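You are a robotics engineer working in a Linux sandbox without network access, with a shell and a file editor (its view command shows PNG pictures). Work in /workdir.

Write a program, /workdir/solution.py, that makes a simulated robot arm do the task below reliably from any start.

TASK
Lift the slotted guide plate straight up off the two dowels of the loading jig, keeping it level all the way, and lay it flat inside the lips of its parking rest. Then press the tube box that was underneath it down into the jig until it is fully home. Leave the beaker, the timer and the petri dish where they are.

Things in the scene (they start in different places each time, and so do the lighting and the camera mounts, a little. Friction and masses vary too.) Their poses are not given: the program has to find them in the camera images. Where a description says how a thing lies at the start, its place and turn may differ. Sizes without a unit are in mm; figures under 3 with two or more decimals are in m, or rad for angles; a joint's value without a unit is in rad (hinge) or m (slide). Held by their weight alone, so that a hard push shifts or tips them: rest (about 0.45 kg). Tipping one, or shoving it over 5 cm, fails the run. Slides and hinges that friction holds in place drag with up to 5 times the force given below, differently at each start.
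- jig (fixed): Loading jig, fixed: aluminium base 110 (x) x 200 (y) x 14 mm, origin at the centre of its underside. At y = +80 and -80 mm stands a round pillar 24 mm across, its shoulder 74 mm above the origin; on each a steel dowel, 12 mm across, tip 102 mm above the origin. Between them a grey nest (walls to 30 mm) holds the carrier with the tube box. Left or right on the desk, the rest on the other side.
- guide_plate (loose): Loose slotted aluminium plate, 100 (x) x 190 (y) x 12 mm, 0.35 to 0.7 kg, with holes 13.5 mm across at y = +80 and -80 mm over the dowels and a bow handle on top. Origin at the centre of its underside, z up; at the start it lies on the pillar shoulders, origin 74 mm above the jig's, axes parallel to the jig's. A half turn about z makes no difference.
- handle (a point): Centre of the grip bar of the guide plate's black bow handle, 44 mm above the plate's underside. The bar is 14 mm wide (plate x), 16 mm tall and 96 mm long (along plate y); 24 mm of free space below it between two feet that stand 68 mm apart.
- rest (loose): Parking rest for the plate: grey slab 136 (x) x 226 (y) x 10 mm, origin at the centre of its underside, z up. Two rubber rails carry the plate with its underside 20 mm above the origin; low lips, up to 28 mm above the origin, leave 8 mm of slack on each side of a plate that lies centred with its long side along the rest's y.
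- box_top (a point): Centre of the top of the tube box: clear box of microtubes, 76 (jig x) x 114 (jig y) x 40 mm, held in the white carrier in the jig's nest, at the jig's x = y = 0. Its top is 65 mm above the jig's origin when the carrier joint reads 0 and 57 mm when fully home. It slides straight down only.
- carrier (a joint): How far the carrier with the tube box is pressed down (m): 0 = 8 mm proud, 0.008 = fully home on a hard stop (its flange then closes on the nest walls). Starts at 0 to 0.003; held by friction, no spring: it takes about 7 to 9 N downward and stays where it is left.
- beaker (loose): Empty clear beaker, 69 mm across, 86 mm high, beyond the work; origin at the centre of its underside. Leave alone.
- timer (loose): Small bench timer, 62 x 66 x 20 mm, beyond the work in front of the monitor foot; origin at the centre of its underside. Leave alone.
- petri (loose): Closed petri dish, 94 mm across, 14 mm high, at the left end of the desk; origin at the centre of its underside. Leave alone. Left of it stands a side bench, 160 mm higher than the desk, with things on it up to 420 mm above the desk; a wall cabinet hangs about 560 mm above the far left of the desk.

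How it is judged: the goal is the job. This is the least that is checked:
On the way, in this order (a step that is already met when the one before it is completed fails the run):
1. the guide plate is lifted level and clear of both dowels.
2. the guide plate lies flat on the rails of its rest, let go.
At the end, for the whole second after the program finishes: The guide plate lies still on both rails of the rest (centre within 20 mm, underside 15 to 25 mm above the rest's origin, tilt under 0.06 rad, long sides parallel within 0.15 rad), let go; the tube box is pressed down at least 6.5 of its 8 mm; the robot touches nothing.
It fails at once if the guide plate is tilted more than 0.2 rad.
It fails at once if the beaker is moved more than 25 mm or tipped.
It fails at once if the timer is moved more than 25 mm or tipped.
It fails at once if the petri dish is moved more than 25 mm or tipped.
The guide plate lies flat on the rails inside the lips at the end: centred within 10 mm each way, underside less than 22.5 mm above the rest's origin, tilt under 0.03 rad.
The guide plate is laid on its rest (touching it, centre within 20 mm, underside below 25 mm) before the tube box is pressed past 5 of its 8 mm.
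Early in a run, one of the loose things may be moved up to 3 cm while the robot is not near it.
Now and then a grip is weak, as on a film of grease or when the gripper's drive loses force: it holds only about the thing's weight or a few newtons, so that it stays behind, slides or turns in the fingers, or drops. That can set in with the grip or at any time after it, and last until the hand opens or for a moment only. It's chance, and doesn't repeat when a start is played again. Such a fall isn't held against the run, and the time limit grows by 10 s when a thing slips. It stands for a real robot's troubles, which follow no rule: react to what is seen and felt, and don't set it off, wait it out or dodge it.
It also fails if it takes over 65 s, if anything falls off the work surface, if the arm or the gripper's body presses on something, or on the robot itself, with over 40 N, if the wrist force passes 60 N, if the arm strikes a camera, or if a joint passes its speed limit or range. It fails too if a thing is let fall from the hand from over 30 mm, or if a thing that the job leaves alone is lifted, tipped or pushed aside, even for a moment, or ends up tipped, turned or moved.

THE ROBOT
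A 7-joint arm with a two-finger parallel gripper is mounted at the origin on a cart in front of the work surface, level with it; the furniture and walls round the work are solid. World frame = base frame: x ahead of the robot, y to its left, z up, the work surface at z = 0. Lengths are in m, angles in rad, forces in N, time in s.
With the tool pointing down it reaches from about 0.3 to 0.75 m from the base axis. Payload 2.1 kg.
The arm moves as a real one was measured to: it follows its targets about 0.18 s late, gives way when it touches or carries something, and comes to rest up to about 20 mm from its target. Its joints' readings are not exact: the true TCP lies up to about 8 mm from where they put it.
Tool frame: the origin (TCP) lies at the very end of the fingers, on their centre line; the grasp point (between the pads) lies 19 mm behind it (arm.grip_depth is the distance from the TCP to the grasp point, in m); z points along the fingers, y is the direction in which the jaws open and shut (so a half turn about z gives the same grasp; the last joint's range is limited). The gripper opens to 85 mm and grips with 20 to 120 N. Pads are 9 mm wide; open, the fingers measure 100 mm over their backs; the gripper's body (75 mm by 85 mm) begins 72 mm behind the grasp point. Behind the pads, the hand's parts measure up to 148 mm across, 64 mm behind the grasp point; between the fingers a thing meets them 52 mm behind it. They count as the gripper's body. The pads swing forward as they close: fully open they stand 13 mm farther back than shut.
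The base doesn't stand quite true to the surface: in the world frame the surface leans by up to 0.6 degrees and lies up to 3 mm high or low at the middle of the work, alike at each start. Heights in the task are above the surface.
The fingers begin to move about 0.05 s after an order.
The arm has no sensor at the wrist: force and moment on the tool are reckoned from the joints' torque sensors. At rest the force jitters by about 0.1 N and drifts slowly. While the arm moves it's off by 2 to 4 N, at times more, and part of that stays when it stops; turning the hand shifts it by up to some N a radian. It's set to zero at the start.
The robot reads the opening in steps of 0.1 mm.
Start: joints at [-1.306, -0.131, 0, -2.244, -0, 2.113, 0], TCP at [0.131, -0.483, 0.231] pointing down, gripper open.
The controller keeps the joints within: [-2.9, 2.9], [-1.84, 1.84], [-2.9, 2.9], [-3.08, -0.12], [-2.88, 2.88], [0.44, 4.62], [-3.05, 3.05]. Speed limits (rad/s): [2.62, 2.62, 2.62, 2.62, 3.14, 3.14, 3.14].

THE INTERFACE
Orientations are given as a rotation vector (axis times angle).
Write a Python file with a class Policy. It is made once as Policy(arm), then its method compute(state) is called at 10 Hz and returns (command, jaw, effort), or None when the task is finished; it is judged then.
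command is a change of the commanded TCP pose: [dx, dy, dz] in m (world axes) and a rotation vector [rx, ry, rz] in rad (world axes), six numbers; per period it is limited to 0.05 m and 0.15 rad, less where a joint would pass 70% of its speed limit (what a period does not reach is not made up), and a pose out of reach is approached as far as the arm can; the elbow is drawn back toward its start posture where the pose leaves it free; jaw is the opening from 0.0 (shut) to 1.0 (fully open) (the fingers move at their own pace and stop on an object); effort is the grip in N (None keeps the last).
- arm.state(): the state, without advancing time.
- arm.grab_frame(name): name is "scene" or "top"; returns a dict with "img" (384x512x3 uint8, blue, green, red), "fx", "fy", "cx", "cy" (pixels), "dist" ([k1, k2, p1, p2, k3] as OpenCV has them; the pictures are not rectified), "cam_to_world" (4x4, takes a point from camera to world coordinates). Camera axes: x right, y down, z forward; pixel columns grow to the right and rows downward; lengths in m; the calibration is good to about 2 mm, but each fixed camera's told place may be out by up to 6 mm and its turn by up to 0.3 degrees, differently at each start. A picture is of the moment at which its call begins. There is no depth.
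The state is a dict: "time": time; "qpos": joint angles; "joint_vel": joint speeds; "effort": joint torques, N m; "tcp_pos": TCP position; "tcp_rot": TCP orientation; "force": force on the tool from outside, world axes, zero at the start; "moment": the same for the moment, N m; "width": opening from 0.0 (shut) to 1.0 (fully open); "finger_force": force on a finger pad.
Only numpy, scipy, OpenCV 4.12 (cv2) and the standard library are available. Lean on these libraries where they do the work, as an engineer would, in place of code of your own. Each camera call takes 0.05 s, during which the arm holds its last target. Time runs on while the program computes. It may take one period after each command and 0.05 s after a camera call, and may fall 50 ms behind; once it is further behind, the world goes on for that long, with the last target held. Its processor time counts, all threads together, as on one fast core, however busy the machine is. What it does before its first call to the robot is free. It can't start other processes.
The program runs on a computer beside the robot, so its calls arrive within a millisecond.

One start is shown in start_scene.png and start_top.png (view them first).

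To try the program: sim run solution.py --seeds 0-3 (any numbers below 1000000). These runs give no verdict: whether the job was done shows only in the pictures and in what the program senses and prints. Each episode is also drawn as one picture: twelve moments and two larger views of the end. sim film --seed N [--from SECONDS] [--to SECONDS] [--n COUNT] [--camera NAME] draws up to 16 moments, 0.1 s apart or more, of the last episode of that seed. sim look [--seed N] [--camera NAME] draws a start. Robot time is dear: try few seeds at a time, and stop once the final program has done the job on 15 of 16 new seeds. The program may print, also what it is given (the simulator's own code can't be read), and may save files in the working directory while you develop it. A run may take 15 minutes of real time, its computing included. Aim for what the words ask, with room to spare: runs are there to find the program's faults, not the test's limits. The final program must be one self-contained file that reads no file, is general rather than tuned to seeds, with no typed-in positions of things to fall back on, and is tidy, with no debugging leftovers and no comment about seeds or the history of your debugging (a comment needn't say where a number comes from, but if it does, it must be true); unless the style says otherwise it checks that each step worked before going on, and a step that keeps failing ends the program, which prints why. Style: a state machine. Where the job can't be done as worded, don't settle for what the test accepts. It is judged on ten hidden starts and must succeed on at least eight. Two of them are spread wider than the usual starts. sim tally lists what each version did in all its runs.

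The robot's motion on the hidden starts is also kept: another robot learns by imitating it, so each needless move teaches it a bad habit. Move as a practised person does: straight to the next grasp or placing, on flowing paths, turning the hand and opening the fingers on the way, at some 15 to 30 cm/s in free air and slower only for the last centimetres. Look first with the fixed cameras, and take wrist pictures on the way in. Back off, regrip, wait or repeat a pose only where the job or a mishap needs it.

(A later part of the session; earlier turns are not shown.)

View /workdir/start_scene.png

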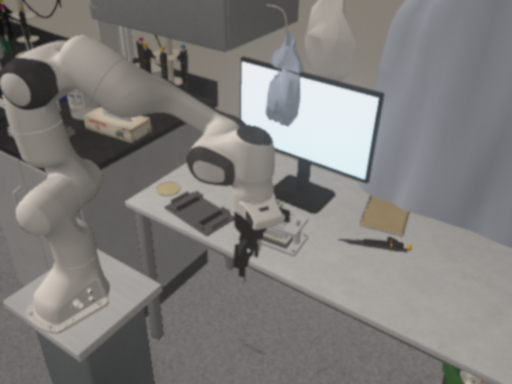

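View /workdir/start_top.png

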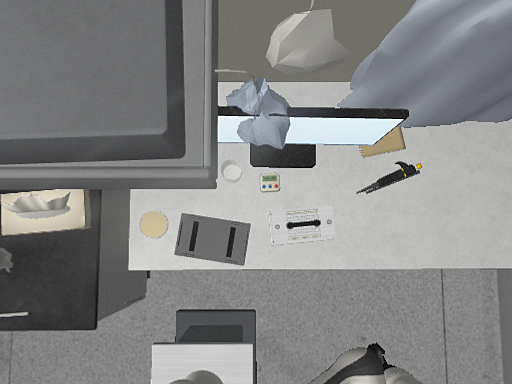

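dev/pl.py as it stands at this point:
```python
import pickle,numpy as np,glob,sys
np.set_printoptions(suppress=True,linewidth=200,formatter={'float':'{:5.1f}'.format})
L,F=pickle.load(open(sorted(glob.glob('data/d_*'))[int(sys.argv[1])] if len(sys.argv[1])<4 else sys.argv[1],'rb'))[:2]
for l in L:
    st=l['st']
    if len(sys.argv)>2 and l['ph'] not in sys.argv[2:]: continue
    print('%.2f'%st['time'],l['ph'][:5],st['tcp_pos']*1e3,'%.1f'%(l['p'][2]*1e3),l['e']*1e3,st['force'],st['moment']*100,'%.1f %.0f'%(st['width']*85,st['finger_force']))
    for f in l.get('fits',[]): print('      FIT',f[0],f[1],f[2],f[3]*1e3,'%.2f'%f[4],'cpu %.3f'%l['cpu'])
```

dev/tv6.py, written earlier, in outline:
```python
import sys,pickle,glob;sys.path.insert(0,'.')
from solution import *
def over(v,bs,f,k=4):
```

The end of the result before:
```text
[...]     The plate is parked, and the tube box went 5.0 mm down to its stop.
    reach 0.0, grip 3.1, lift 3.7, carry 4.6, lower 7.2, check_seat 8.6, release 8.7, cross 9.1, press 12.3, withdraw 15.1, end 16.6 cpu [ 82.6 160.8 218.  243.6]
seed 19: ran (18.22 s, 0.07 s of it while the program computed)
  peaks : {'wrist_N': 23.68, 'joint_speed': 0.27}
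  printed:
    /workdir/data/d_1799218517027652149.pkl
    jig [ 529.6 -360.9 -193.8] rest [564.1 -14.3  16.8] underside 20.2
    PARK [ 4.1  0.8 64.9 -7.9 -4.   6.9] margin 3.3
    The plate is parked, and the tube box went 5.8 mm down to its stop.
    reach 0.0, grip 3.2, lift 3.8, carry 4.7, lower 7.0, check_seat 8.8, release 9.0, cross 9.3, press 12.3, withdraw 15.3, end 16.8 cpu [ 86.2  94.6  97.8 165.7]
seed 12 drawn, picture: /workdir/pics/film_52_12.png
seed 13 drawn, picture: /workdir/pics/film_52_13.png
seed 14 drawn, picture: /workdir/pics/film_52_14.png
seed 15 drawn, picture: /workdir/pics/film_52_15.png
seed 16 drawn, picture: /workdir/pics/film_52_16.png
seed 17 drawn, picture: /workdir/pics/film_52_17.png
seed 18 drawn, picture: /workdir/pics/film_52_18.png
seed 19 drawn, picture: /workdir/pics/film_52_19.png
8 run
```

```bash
cd /workdir; python3 dev/pl.py data/d_1799218509745050656.pkl grip lift carry lower check_seat realign | head -68; for f in 1799218517027652149 1799218514412825244 1799218477314623096; do echo; python3 dev/pl.py data/d_$f.pkl | grep FIT; done; python3 dev/tv6.py | tail -9
```

```bash
cd /workdir; cat > dev/tv9.py <<'E'
import sys;sys.path.insert(0,'dev')
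from tv6 import *
T=[]
for k in sys.argv[1:]:
    L,F=pickle.load(open('data/d_%s.pkl'%k,'rb'))
    for n,ph,st,f in [x for x in F if x[1] in('lift','carry') or x[:2]==('scene','check_seat')][:4]:
        l=[x for x in L if x['st']['time']>st['time']+.05][0];v=View(n,f,st,l['sj' if ph=='lift' else 'sr']*(n=='scene'));T.append(over(v,[B(REST,l['rest']),B(PLATE,l['hold']).carried_by(*v.hand)],f))
sheet(T,'pics/b.png')
E
python3 dev/tv9.py 1799218509745050656 1799218517027652149 1799218514412825244
```

View /workdir/pics/b.png

```text
3.35 grip [457.8 -171.3  99.6] 104.0 [ -0.3  -0.1   0.7  -2.4  -1.8  -1.0] [  1.4  -0.0   1.0] [  6.1  39.7  -8.6] 59.5 0
3.50 grip [457.7 -171.8  99.5] 103.9 [ -0.2   0.5   0.8  -1.6  -1.7  -0.2] [  1.7  -0.3   1.6] [ 17.5  58.9  -2.7] 53.5 0
      FIT rest 2 (0.02, 0.02, 0, 0, 0, 0.2) [  0.8   0.8   0.0   0.0   0.0   4.5] 0.79 cpu 0.090
3.65 grip [457.5 -172.4  99.4] 104.2 [  0.1   1.1   0.9  -1.1  -2.0   0.9] [  2.0  -0.6   1.4] [ 18.5  56.9  -1.4] 31.2 0
      FIT rest 1 (0.002, 0.002, 0, 0, 0, 0.005) [ -0.0  -0.1   0.0   0.0   0.0   0.1] 0.97 cpu 0.050
      FIT rest 1 (0.02, 0.02, 0, 0, 0, 0.2) [ -0.8 -15.5   0.0   0.0   0.0   6.6] 0.89 cpu 0.050
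3.75 grip [459.6 -172.8 100.1] 104.5 [ -2.0   1.5   0.2   1.1   4.5   0.9] [  5.1   0.5   2.2] [ -2.9 -64.3 -17.3] 16.3 2
      FIT jig 1 (0.02, 0.02, 0, 0, 0, 0.2) [ -1.7  -0.4   0.0   0.0   0.0   4.3] 0.95 cpu 0.062
3.85 grip [461.3 -172.8 100.6] 104.8 [  0.1   1.2  -0.2   3.1   9.7  -0.1] [  2.7   0.6   2.2] [ 30.8  36.2  -6.0] 10.6 80
3.95 lift [461.3 -172.8 100.6] 108.9 [  0.1   1.2  -0.2   3.5   9.5  -0.4] [  2.8  -0.3   2.6] [ 16.9  42.9  -6.0] 10.6 80
4.05 lift [461.3 -172.8 100.6] 115.0 [  0.1   1.2  -0.2   4.0   9.3  -0.6] [  2.8  -0.5   2.1] [  5.0  40.4  -7.2] 10.6 80
4.15 lift [461.4 -172.8 100.6] 121.8 [  0.0   1.2  -0.3   4.3   9.0  -0.8] [  3.0  -1.0  -0.8] [ -9.2  25.2  -4.9] 10.6 80
4.25 lift [461.2 -172.7 101.0] 130.4 [  0.2   1.2  -0.2   3.9   6.7  -1.0] [  5.0  -1.0  -5.9] [-26.7 -36.0 -13.0] 10.6 79
4.35 lift [461.4 -172.8 102.6] 138.6 [ -0.0   1.2   0.1   2.8   2.1  -1.4] [  3.6  -0.5  -5.8] [-21.4   7.3 -16.6] 10.6 79
4.45 lift [461.7 -173.0 105.5] 148.0 [ -0.3   1.4   1.3   0.1  -5.3  -0.4] [  1.1  -0.7  -5.7] [  6.3  11.4   6.9] 10.6 79
4.55 lift [462.1 -173.0 110.3] 157.4 [ -0.7   1.5   3.0  -2.4 -10.1   2.4] [  1.8   0.2  -5.9] [-10.5  25.7 -14.0] 10.6 79
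4.65 lift [462.4 -173.0 117.4] 165.2 [ -1.0   1.5   4.1  -3.3 -10.8   4.3] [  0.1   0.1  -6.9] [-14.7  -9.1  -3.5] 10.6 79
4.75 lift [462.2 -173.1 126.5] 170.0 [ -0.8   1.5   4.0  -2.2  -9.3   4.3] [  1.0   0.4  -6.4] [-11.4  11.9 -13.6] 10.6 79
4.85 carry [461.9 -172.8 136.3] 171.9 [ -0.5   1.2   2.5  -0.4  -6.2   3.7] [  1.9   0.9  -6.1] [-19.6  24.5 -24.9] 10.6 79
      FIT plate 1 (0.0015, 0.002, 0, 0.02, 0, 0.01) [ -2.3  -0.1   0.0  -4.8   0.0  -1.6] 0.98 cpu 0.054
5.00 carry [461.3 -172.1 148.4] 167.9 [  0.1   0.5  -0.5   2.4  -2.0   2.5] [  0.6   0.5  -4.8] [ -1.6  19.0  -9.9] 10.6 79
5.10 carry [460.9 -171.7 152.3] 165.5 [  0.6  -0.0  -1.9   3.3  -0.5   1.9] [  0.6   1.7  -4.5] [-16.5  30.5 -29.4] 10.6 79
5.20 carry [460.6 -172.2 153.0] 165.7 [  1.0  -0.0  -1.2   2.9  -1.0   0.8] [  0.8   0.6  -5.5] [ 10.8  17.7  -6.0] 10.6 79
5.30 carry [460.1 -174.7 152.8] 166.1 [  1.9  -0.5  -0.5   1.9  -1.5  -0.2] [  0.3   1.6  -6.6] [ -4.7   5.6 -17.2] 10.6 79
5.40 carry [460.7 -180.9 152.5] 166.4 [  2.4  -1.1  -0.1  -0.0  -1.1  -0.4] [  0.9   1.7  -4.2] [ 17.1  58.2 -17.3] 10.6 79
5.50 carry [462.6 -191.9 152.6] 166.3 [  2.5  -1.7  -0.3  -2.4   0.7   0.1] [  1.5   1.6  -6.7] [  6.9  31.0 -17.3] 10.6 79
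5.60 carry [465.7 -208.2 153.3] 165.9 [  2.1  -2.2  -1.0  -2.9   2.8   0.2] [  0.6   1.7  -5.1] [  6.8  33.2 -16.6] 10.6 79
5.70 carry [469.5 -229.4 154.1] 165.3 [  1.8  -2.2  -1.7  -1.9   4.1   0.3] [  1.2   0.8  -4.7] [ 17.4  46.9  -7.5] 10.6 79
5.80 carry [473.4 -254.5 154.4] 164.9 [  1.9  -1.8  -2.1  -0.9   4.5   1.0] [  1.4   1.6  -5.4] [-17.6  32.8 -29.2] 10.6 79
5.90 carry [477.2 -281.8 154.1] 164.7 [  2.4  -0.9  -1.8  -0.7   4.1   2.2] [  1.3   0.6  -5.5] [-13.3  37.0 -21.5] 10.6 79
6.00 carry [481.0 -309.5 153.2] 164.1 [  3.0   0.2  -0.9  -0.6   2.7   2.9] [  1.4   0.6  -5.8] [-20.7  32.0 -21.7] 10.6 79
6.10 carry [484.9 -336.6 152.2] 162.2 [  3.4   0.7   0.2   0.0   0.6   2.7] [  0.2   1.1  -5.3] [-30.2  18.5 -24.4] 10.6 79
6.20 carry [489.1 -362.2 151.1] 158.1 [  3.5   0.4   1.1   1.0  -1.7   2.6] [  0.7  -0.6  -5.0] [ -5.6  34.5  -4.2] 10.6 79
6.30 carry [493.2 -385.3 149.5] 150.5 [  3.3   0.1   1.7   1.7  -3.6   2.9] [  1.1   0.3  -4.7] [-30.7  42.8 -26.2] 10.6 79
6.40 carry [497.1 -404.9 146.8] 141.5 [  2.5   0.2   1.8   1.8  -3.9   3.7] [  1.1  -0.9  -5.6] [-18.6  23.4  -8.5] 10.6 79
6.50 carry [501.7 -420.6 141.8] 130.6 [  0.4   1.2   1.8   3.2   1.9   4.0] [  0.8  -1.3  -5.2] [-27.2   1.1  -3.4] 10.6 79
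6.60 carry [504.0 -430.5 134.0] 119.4 [ -0.4   1.5   2.2   1.1   2.3   3.4] [  1.5  -0.4  -5.7] [-42.1  15.3 -22.1] 10.6 79
6.70 carry [504.3 -434.7 124.0] 109.9 [  0.1   0.7   2.8  -2.3  -1.6   2.3] [  0.9  -1.2  -5.7] [-16.5  15.8  -0.7] 10.6 79
6.85 carry [504.6 -435.6 108.3] 101.8 [  0.2  -0.4   2.2  -5.3  -5.2   1.1] [  1.3  -0.1  -5.9] [ -0.8  47.0  -5.4] 10.6 79
      FIT plate 2 (0.006, 0.006, 0.0012, 0.02, 0, 0.01) [ -0.5  11.6   0.6  23.1  -0.0   7.1] 0.68 cpu 0.252
      FIT plate 2 (0.0015, 0.002, 0.015, 0.15, 0, 0.01) [ -0.1   0.0   0.7 -53.6   0.0  -1.2] 0.51 cpu 0.252
7.08 lower [506.0 -436.8  94.1] 94.3 [ -1.2   0.7   0.6  -4.5  -4.4   1.0] [  1.8  -0.0  -5.3] [ -3.6  62.3 -11.6] 10.6 79
      FIT rest 1 (0.02, 0.02, 0, 0, 0, 0.2) [  0.7   0.7   0.0   0.0   0.0   4.5] 0.96 cpu 0.031
7.17 lower [506.5 -437.2  91.4] 86.3 [ -1.7   1.2  -0.5  -3.0  -2.7   1.0] [  1.0  -0.1  -5.0] [ -3.5  32.9  -4.9] 10.6 79
7.28 lower [506.8 -437.5  87.3] 80.7 [ -2.0   1.5  -0.9  -1.0  -0.4   1.0] [  0.7   1.1  -5.7] [-29.4   9.6 -24.2] 10.6 79
7.38 lower [506.3 -437.2  81.0] 77.1 [ -1.5   1.1  -1.2  -0.5   0.1   0.9] [  1.3   0.2  -5.0] [ -5.3  37.7 -10.1] 10.6 79
7.47 lower [505.5 -436.5  73.4] 75.6 [ -0.8   0.5  -0.1  -1.5  -1.2   0.8] [  1.1   0.1  -4.9] [  0.3  53.0  -8.0] 10.6 79
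7.58 lower [505.0 -436.0  66.5] 75.1 [ -0.2  -0.0   2.3  -3.0  -3.0   0.8] [  0.8  -0.1  -5.2] [  6.8  41.4  -0.3] 10.6 79
7.67 lower [504.9 -436.0  61.8] 74.6 [ -0.2  -0.0   3.8  -3.5  -3.6   0.8] [  0.6  -0.3  -5.4] [  8.9  38.7   2.4] 10.6 79
7.78 lower [505.2 -436.2  59.8] 72.7 [ -0.4   0.2   3.0  -2.9  -3.0   0.8] [  0.2   0.1  -4.7] [  2.8  36.4  -2.7] 10.6 79
7.88 lower [505.4 -436.4  59.5] 69.1 [ -0.6   0.4   0.6  -1.8  -1.7   0.8] [ -0.1   0.9  -4.4] [-11.9  30.9 -15.1] 10.6 79
7.97 lower [505.5 -436.5  59.0] 64.9 [ -0.7   0.5  -1.8  -0.8  -0.6   0.8] [  0.3   0.7  -4.4] [-10.6  31.9 -12.8] 10.6 79
8.07 lower [505.0 -436.1  57.6] 60.5 [ -0.2   0.0  -3.2  -0.4  -0.1   0.7] [  1.0   0.2  -4.3] [  1.3  45.0  -4.5] 10.6 79
8.18 lower [504.1 -435.3  55.3] 56.1 [  0.7  -0.7  -3.7  -0.5  -0.3   0.7] [  1.8   0.1  -3.3] [  2.7  82.9 -12.2] 10.6 79
8.28 lower [504.0 -435.3  53.4] 51.1 [  0.8  -0.8  -4.6   0.1   0.4   0.2] [  1.6  -0.8  -1.4] [  2.9  69.3  -3.8] 10.6 79
8.38 check [504.2 -435.5  52.8] 65.4 [  0.5  -0.6   0.0   0.7   1.1  -0.3] [  1.0   0.5   1.1] [ 53.9  73.4  -0.9] 10.6 80
8.53 reali [504.3 -435.5  52.7] 67.7 [  0.5  -0.5   0.2   0.8   1.1  -0.3] [  1.2   1.3   3.3] [ 66.1  70.9  -2.2] 10.6 80
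      FIT plate 2 (0.0015, 0.002, 0.015, 0.15, 0, 0.01) [ -1.2   8.2  -2.3  13.1   0.0   3.6] 0.51 cpu 0.151
      FIT plate 2 (0.006, 0.006, 0.0012, 0.02, 0, 0.01) [  3.7   9.1   2.1  30.8   0.0   1.0] 0.97 cpu 0.151
8.68 reali [504.7 -435.9  53.2] 73.9 [  0.1  -0.2  -0.3   1.5   2.0  -0.3] [  0.1   1.1  -1.5] [ 35.8  71.2  -7.3] 10.6 79
8.78 reali [504.9 -436.1  53.5] 77.4 [ -0.2   0.1  -0.4   1.9   2.4  -0.3] [  0.4   1.3  -2.4] [ 23.7  62.2 -14.5] 10.6 79
8.88 reali [504.6 -435.8  54.4] 80.7 [  0.1  -0.2  -0.7  -0.6  -0.4  -0.3] [  1.6   1.4  -5.0] [  0.5  31.9 -25.6] 10.6 79
8.97 reali [504.7 -435.9  55.9] 83.0 [  0.1  -0.2   0.6  -2.8  -2.9  -0.4] [  1.1   0.1  -6.3] [ -6.9  24.4  -6.9] 10.6 79
9.07 reali [505.6 -436.6  57.8] 84.2 [ -0.8   0.5   2.8  -2.8  -2.6  -0.4] [  1.4   0.0  -4.9] [  3.6  57.7  -6.1] 10.6 79
9.18 reali [506.8 -438.1  59.7] 85.6 [ -2.1   1.3   4.1  -1.5   0.2  -0.2] [  1.3   2.0  -5.5] [-32.4  29.9 -37.9] 10.6 79
9.28 reali [506.7 -440.6  61.7] 86.4 [ -2.3   1.3   3.6  -2.5   0.9  -0.0] [  0.9   1.0  -5.4] [ -3.8  28.5 -15.8] 10.6 79
9.38 reali [505.8 -444.8  63.6] 86.7 [ -1.7   0.8   2.3  -2.4  -0.3  -2.3] [  1.4   0.7  -5.2] [ -4.8  46.1 -17.6] 10.6 79
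9.47 reali [504.7 -449.2  65.1] 86.4 [ -1.2   0.3   1.5  -2.5  -1.7  -3.4] [  0.7   0.9  -5.3] [-13.3  24.7 -21.4] 10.6 79

      FIT rest 1 (0.02, 0.02, 0, 0, 0, 0.2) [  1.1   0.1   0.0   0.0   0.0 -12.7] 0.96 cpu 0.166
      FIT jig 1 (0.02, 0.02, 0, 0, 0, 0.2) [ -0.1  -1.9   0.0   0.0   0.0 -10.7] 0.96 cpu 0.166
      FIT jig 1 (0.02, 0.02, 0, 0, 0, 0.2) [ -0.1  -0.1   0.0   0.0   0.0  -1.1] 0.52 cpu 0.166
      FIT rest 1 (0.02, 0.02, 0, 0, 0, 0.2) [ -0.3  -3.7   0.0   0.0   0.0   9.9] 0.94 cpu 0.166
      FIT rest 2 (0.02, 0.02, 0, 0, 0, 0.2) [ -0.0   0.1   0.0   0.0   0.0  -0.2] 0.92 cpu 0.058
      FIT rest 1 (0.002, 0.002, 0, 0, 0, 0.005) [  0.1  -0.1   0.0   0.0   0.0  -0.1] 0.96 cpu 0.042
      FIT rest 1 (0.02, 0.02, 0, 0, 0, 0.2) [ -1.6   2.8   0.0   0.0   0.0  -5.4] 0.93 cpu 0.042
      FIT jig 1 (0.02, 0.02, 0, 0, 0, 0.2) [  1.4   2.1   0.0   0.0   0.0   2.2] 0.94 cpu 0.063
      FIT plate 1 (0.0015, 0.002, 0, 0.02, 0, 0.01) [ -2.2  -0.6   0.0  -2.1   0.0  -2.8] 0.94 cpu 0.036
      FIT plate 2 (0.006, 0.006, 0.0012, 0.02, 0, 0.01) [  0.2  -1.7   0.8   1.4   0.0  -6.5] 0.94 cpu 0.095
      FIT rest 1 (0.02, 0.02, 0, 0, 0, 0.2) [ -0.1   2.7   0.0   0.0   0.0  -5.3] 0.94 cpu 0.035
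      FIT plate 2 (0.006, 0.006, 0.0012, 0.02, 0, 0.01) [ -0.9  -1.5   0.6  -3.6  -0.0   3.0] 0.95 cpu 0.083
      FIT plate 2 (0.02, 0.02, 0.02, 0.2, 0.2, 0.2) [ -0.8  -1.8   0.7  -5.8   0.2   5.1] 0.97 cpu 0.098
      FIT rest 2 (0.02, 0.02, 0, 0, 0, 0.2) [ -2.6  -2.6   0.0   0.0   0.0   1.3] 0.92 cpu 0.086

      FIT rest 1 (0.02, 0.02, 0, 0, 0, 0.2) [  1.4   0.4   0.0   0.0   0.0 -12.3] 0.97 cpu 0.218
      FIT jig 1 (0.02, 0.02, 0, 0, 0, 0.2) [ -0.2  -1.3   0.0   0.0   0.0  -3.1] 0.96 cpu 0.218
      FIT jig 1 (0.02, 0.02, 0, 0, 0, 0.2) [  3.1  -6.2   0.0   0.0   0.0  36.3] 0.43 cpu 0.218
      FIT jig 1 (0.02, 0.02, 0, 0, 0, 0.2) [ -0.1  -0.2   0.0   0.0   0.0  -2.2] 0.52 cpu 0.218
      FIT rest 1 (0.02, 0.02, 0, 0, 0, 0.2) [ -1.5  -0.5   0.0   0.0   0.0  -2.5] 0.95 cpu 0.218
      FIT rest 2 (0.02, 0.02, 0, 0, 0, 0.2) [ -0.4  -0.1   0.0   0.0   0.0  -1.7] 0.96 cpu 0.057
      FIT rest 1 (0.002, 0.002, 0, 0, 0, 0.005) [  0.0  -0.1   0.0   0.0   0.0   0.5] 0.97 cpu 0.043
      FIT rest 1 (0.02, 0.02, 0, 0, 0, 0.2) [ -1.0   1.7   0.0   0.0   0.0  -8.3] 0.95 cpu 0.043
      FIT jig 1 (0.02, 0.02, 0, 0, 0, 0.2) [  0.9   1.5   0.0   0.0   0.0  -2.3] 0.94 cpu 0.051
      FIT plate 1 (0.0015, 0.002, 0, 0.02, 0, 0.01) [  0.1  -0.3   0.0   3.1   0.0  -7.4] 0.89 cpu 0.161
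      FIT plate 1 (0.0015, 0.002, 0.015, 0.15, 0, 0.01) [  2.3   1.3  -0.1   5.0   0.0  -4.7] 0.90 cpu 0.161
      FIT plate 2 (0.006, 0.006, 0.0012, 0.02, 0, 0.01) [ -2.4  -4.9   3.3  16.5   0.0   3.8] 0.92 cpu 0.244
      FIT plate 2 (0.0015, 0.002, 0.015, 0.15, 0, 0.01) [ -2.4  -5.0   5.4  15.1   0.0   3.3] 0.92 cpu 0.244
      FIT rest 1 (0.02, 0.02, 0, 0, 0, 0.2) [  1.5   0.9   0.0   0.0   0.0  -8.2] 0.96 cpu 0.028
      FIT plate 2 (0.006, 0.006, 0.0012, 0.02, 0, 0.01) [  0.2  -0.5  -0.9  -0.2  -0.0  -7.2] 0.97 cpu 0.077
      FIT plate 2 (0.02, 0.02, 0.02, 0.2, 0.2, 0.2) [ -0.2  -1.2  -1.2  -0.6   2.0  -1.5] 0.98 cpu 0.083
      FIT rest 2 (0.02, 0.02, 0, 0, 0, 0.2) [  1.0   0.2   0.0   0.0   0.0  -2.0] 0.95 cpu 0.050

      FIT rest 1 (0.02, 0.02, 0, 0, 0, 0.2) [  1.1  -0.8   0.0   0.0   0.0   5.8] 0.92 cpu 0.158
      FIT jig 1 (0.02, 0.02, 0, 0, 0, 0.2) [ -0.3   0.2   0.0   0.0   0.0   2.6] 0.96 cpu 0.158
      FIT jig 1 (0.02, 0.02, 0, 0, 0, 0.2) [  0.1   0.8   0.0   0.0   0.0  -9.1] 0.52 cpu 0.158
      FIT jig 1 (0.02, 0.02, 0, 0, 0, 0.2) [  0.0  -0.1   0.0   0.0   0.0  -1.6] 0.50 cpu 0.158
      FIT rest 1 (0.02, 0.02, 0, 0, 0, 0.2) [ -1.3   0.3   0.0   0.0   0.0  -6.8] 0.93 cpu 0.158
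      FIT rest 2 (0.02, 0.02, 0, 0, 0, 0.2) [ -0.1  -0.1   0.0   0.0   0.0  -2.7] 0.93 cpu 0.044
      FIT rest 1 (0.002, 0.002, 0, 0, 0, 0.005) [  0.1  -0.1   0.0   0.0   0.0   0.8] 0.93 cpu 0.031
      FIT rest 1 (0.02, 0.02, 0, 0, 0, 0.2) [  0.0   0.1   0.0   0.0   0.0  -3.0] 0.93 cpu 0.031
      FIT jig 1 (0.02, 0.02, 0, 0, 0, 0.2) [  1.5   1.1   0.0   0.0   0.0  -5.4] 0.94 cpu 0.067
      FIT plate 1 (0.0015, 0.002, 0, 0.02, 0, 0.01) [ -2.8  -1.2   0.0  11.3   0.0   0.4] 0.93 cpu 0.051
      FIT plate 2 (0.006, 0.006, 0.0012, 0.02, 0, 0.01) [  3.4   3.0   2.3  -9.4   0.0  -6.1] 0.91 cpu 0.067
      FIT rest 1 (0.02, 0.02, 0, 0, 0, 0.2) [ -0.5  -0.0   0.0   0.0   0.0  -0.7] 0.95 cpu 0.031
      FIT plate 2 (0.006, 0.006, 0.0012, 0.02, 0, 0.01) [ -0.4  -0.1  -0.2 -10.1  -0.0  -3.4] 0.97 cpu 0.076
      FIT plate 2 (0.02, 0.02, 0.02, 0.2, 0.2, 0.2) [  2.9   1.1  -3.7  -1.9 -13.3  -0.3] 0.96 cpu 0.072
      FIT rest 2 (0.02, 0.02, 0, 0, 0, 0.2) [ -0.1  -1.5   0.0   0.0   0.0   0.8] 0.89 cpu 0.090
[465.0 -441.1] [ -1.2  -2.8   2.5   2.4] [ -2.9  -1.2  -0.4  11.1] [  0.9   2.0   1.0   4.2] [ -2.9  -1.2  -0.4  11.1] [ -0.9   0.8   3.0   3.3] 0.00 [ -0.4  -0.4]
[491.6 -479.3] [ -4.3  -2.5   1.4   3.4] [ -7.1  -3.8   1.4   3.8] [ -3.7  -0.8   3.7  -2.4] [ -7.1  -3.8   1.4   3.8] [ -6.1  -1.7   6.1  -8.5] 0.00 [  0.1  -0.1]
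[471.5 -30.8] [  2.6   4.0  -0.6   9.3] [  0.6   4.5  -0.6   1.6] [  0.5   2.4  -1.6   3.2] [  0.5   1.8  -0.7   6.2] [  0.5   2.4  -1.6   3.1] 0.97 [ -0.4  -1.1]
[561.4 -63.8] [  1.4   2.1   0.3   8.1] [  3.1   2.4   0.3   7.9] [ -1.3   1.1   2.2   7.7] [ -0.5   0.8   0.2   2.6] [ -1.5   1.1   2.3  10.3] 0.96 [ -2.0   0.6]
[604.8 -47.6] [  4.4   1.4   0.1  -0.8] [  5.6   1.5   0.1   0.3] [ -0.1   0.8   1.0   5.5] [ -0.1   0.6   0.1   6.3] [ -0.1   0.8   0.9   4.3] 0.97 [ -1.5   0.6]
[467.4 -17.9] [  4.4   2.3  -1.7   5.2] [  2.5   1.4  -1.7  11.1] [  2.2   1.4  -2.2  -2.8] [  1.6   1.3  -1.7   5.3] [  2.2   1.4  -2.2  -2.9] 0.95 [ -0.1   0.0]
[499.0 -439.1] [ -2.4  -6.8   2.0   3.9] [ -4.8  -6.8   2.0   2.4] [ -2.3  10.5   1.1   7.0] [ -4.8  -6.8   2.0   2.4] [ -6.1   8.8   4.2   7.5] 0.00 [ -0.1  -0.6]
[534.2  30.8] [ -0.4   5.0  -0.7   2.8] [  1.9   6.4  -2.9  -1.9] [ -0.5   1.4   0.6   1.4] [ -0.4   2.4  -2.8   0.8] [ -0.4   1.6   0.5  -0.2] 0.98 [ -1.0  -0.6]
[561.5 -16.9] [  2.7   4.1  -0.6   4.9] [  0.5   3.5  -0.6   2.0] [  0.8   1.8   0.2  -4.5] [  0.8   1.8  -0.6   4.0] [  1.2   2.1   0.1  -3.8] 0.97 [ -2.4   0.0]
Exception ignored on flushing sys.stdout:
BrokenPipeError: [Errno 32] Broken pipe
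```

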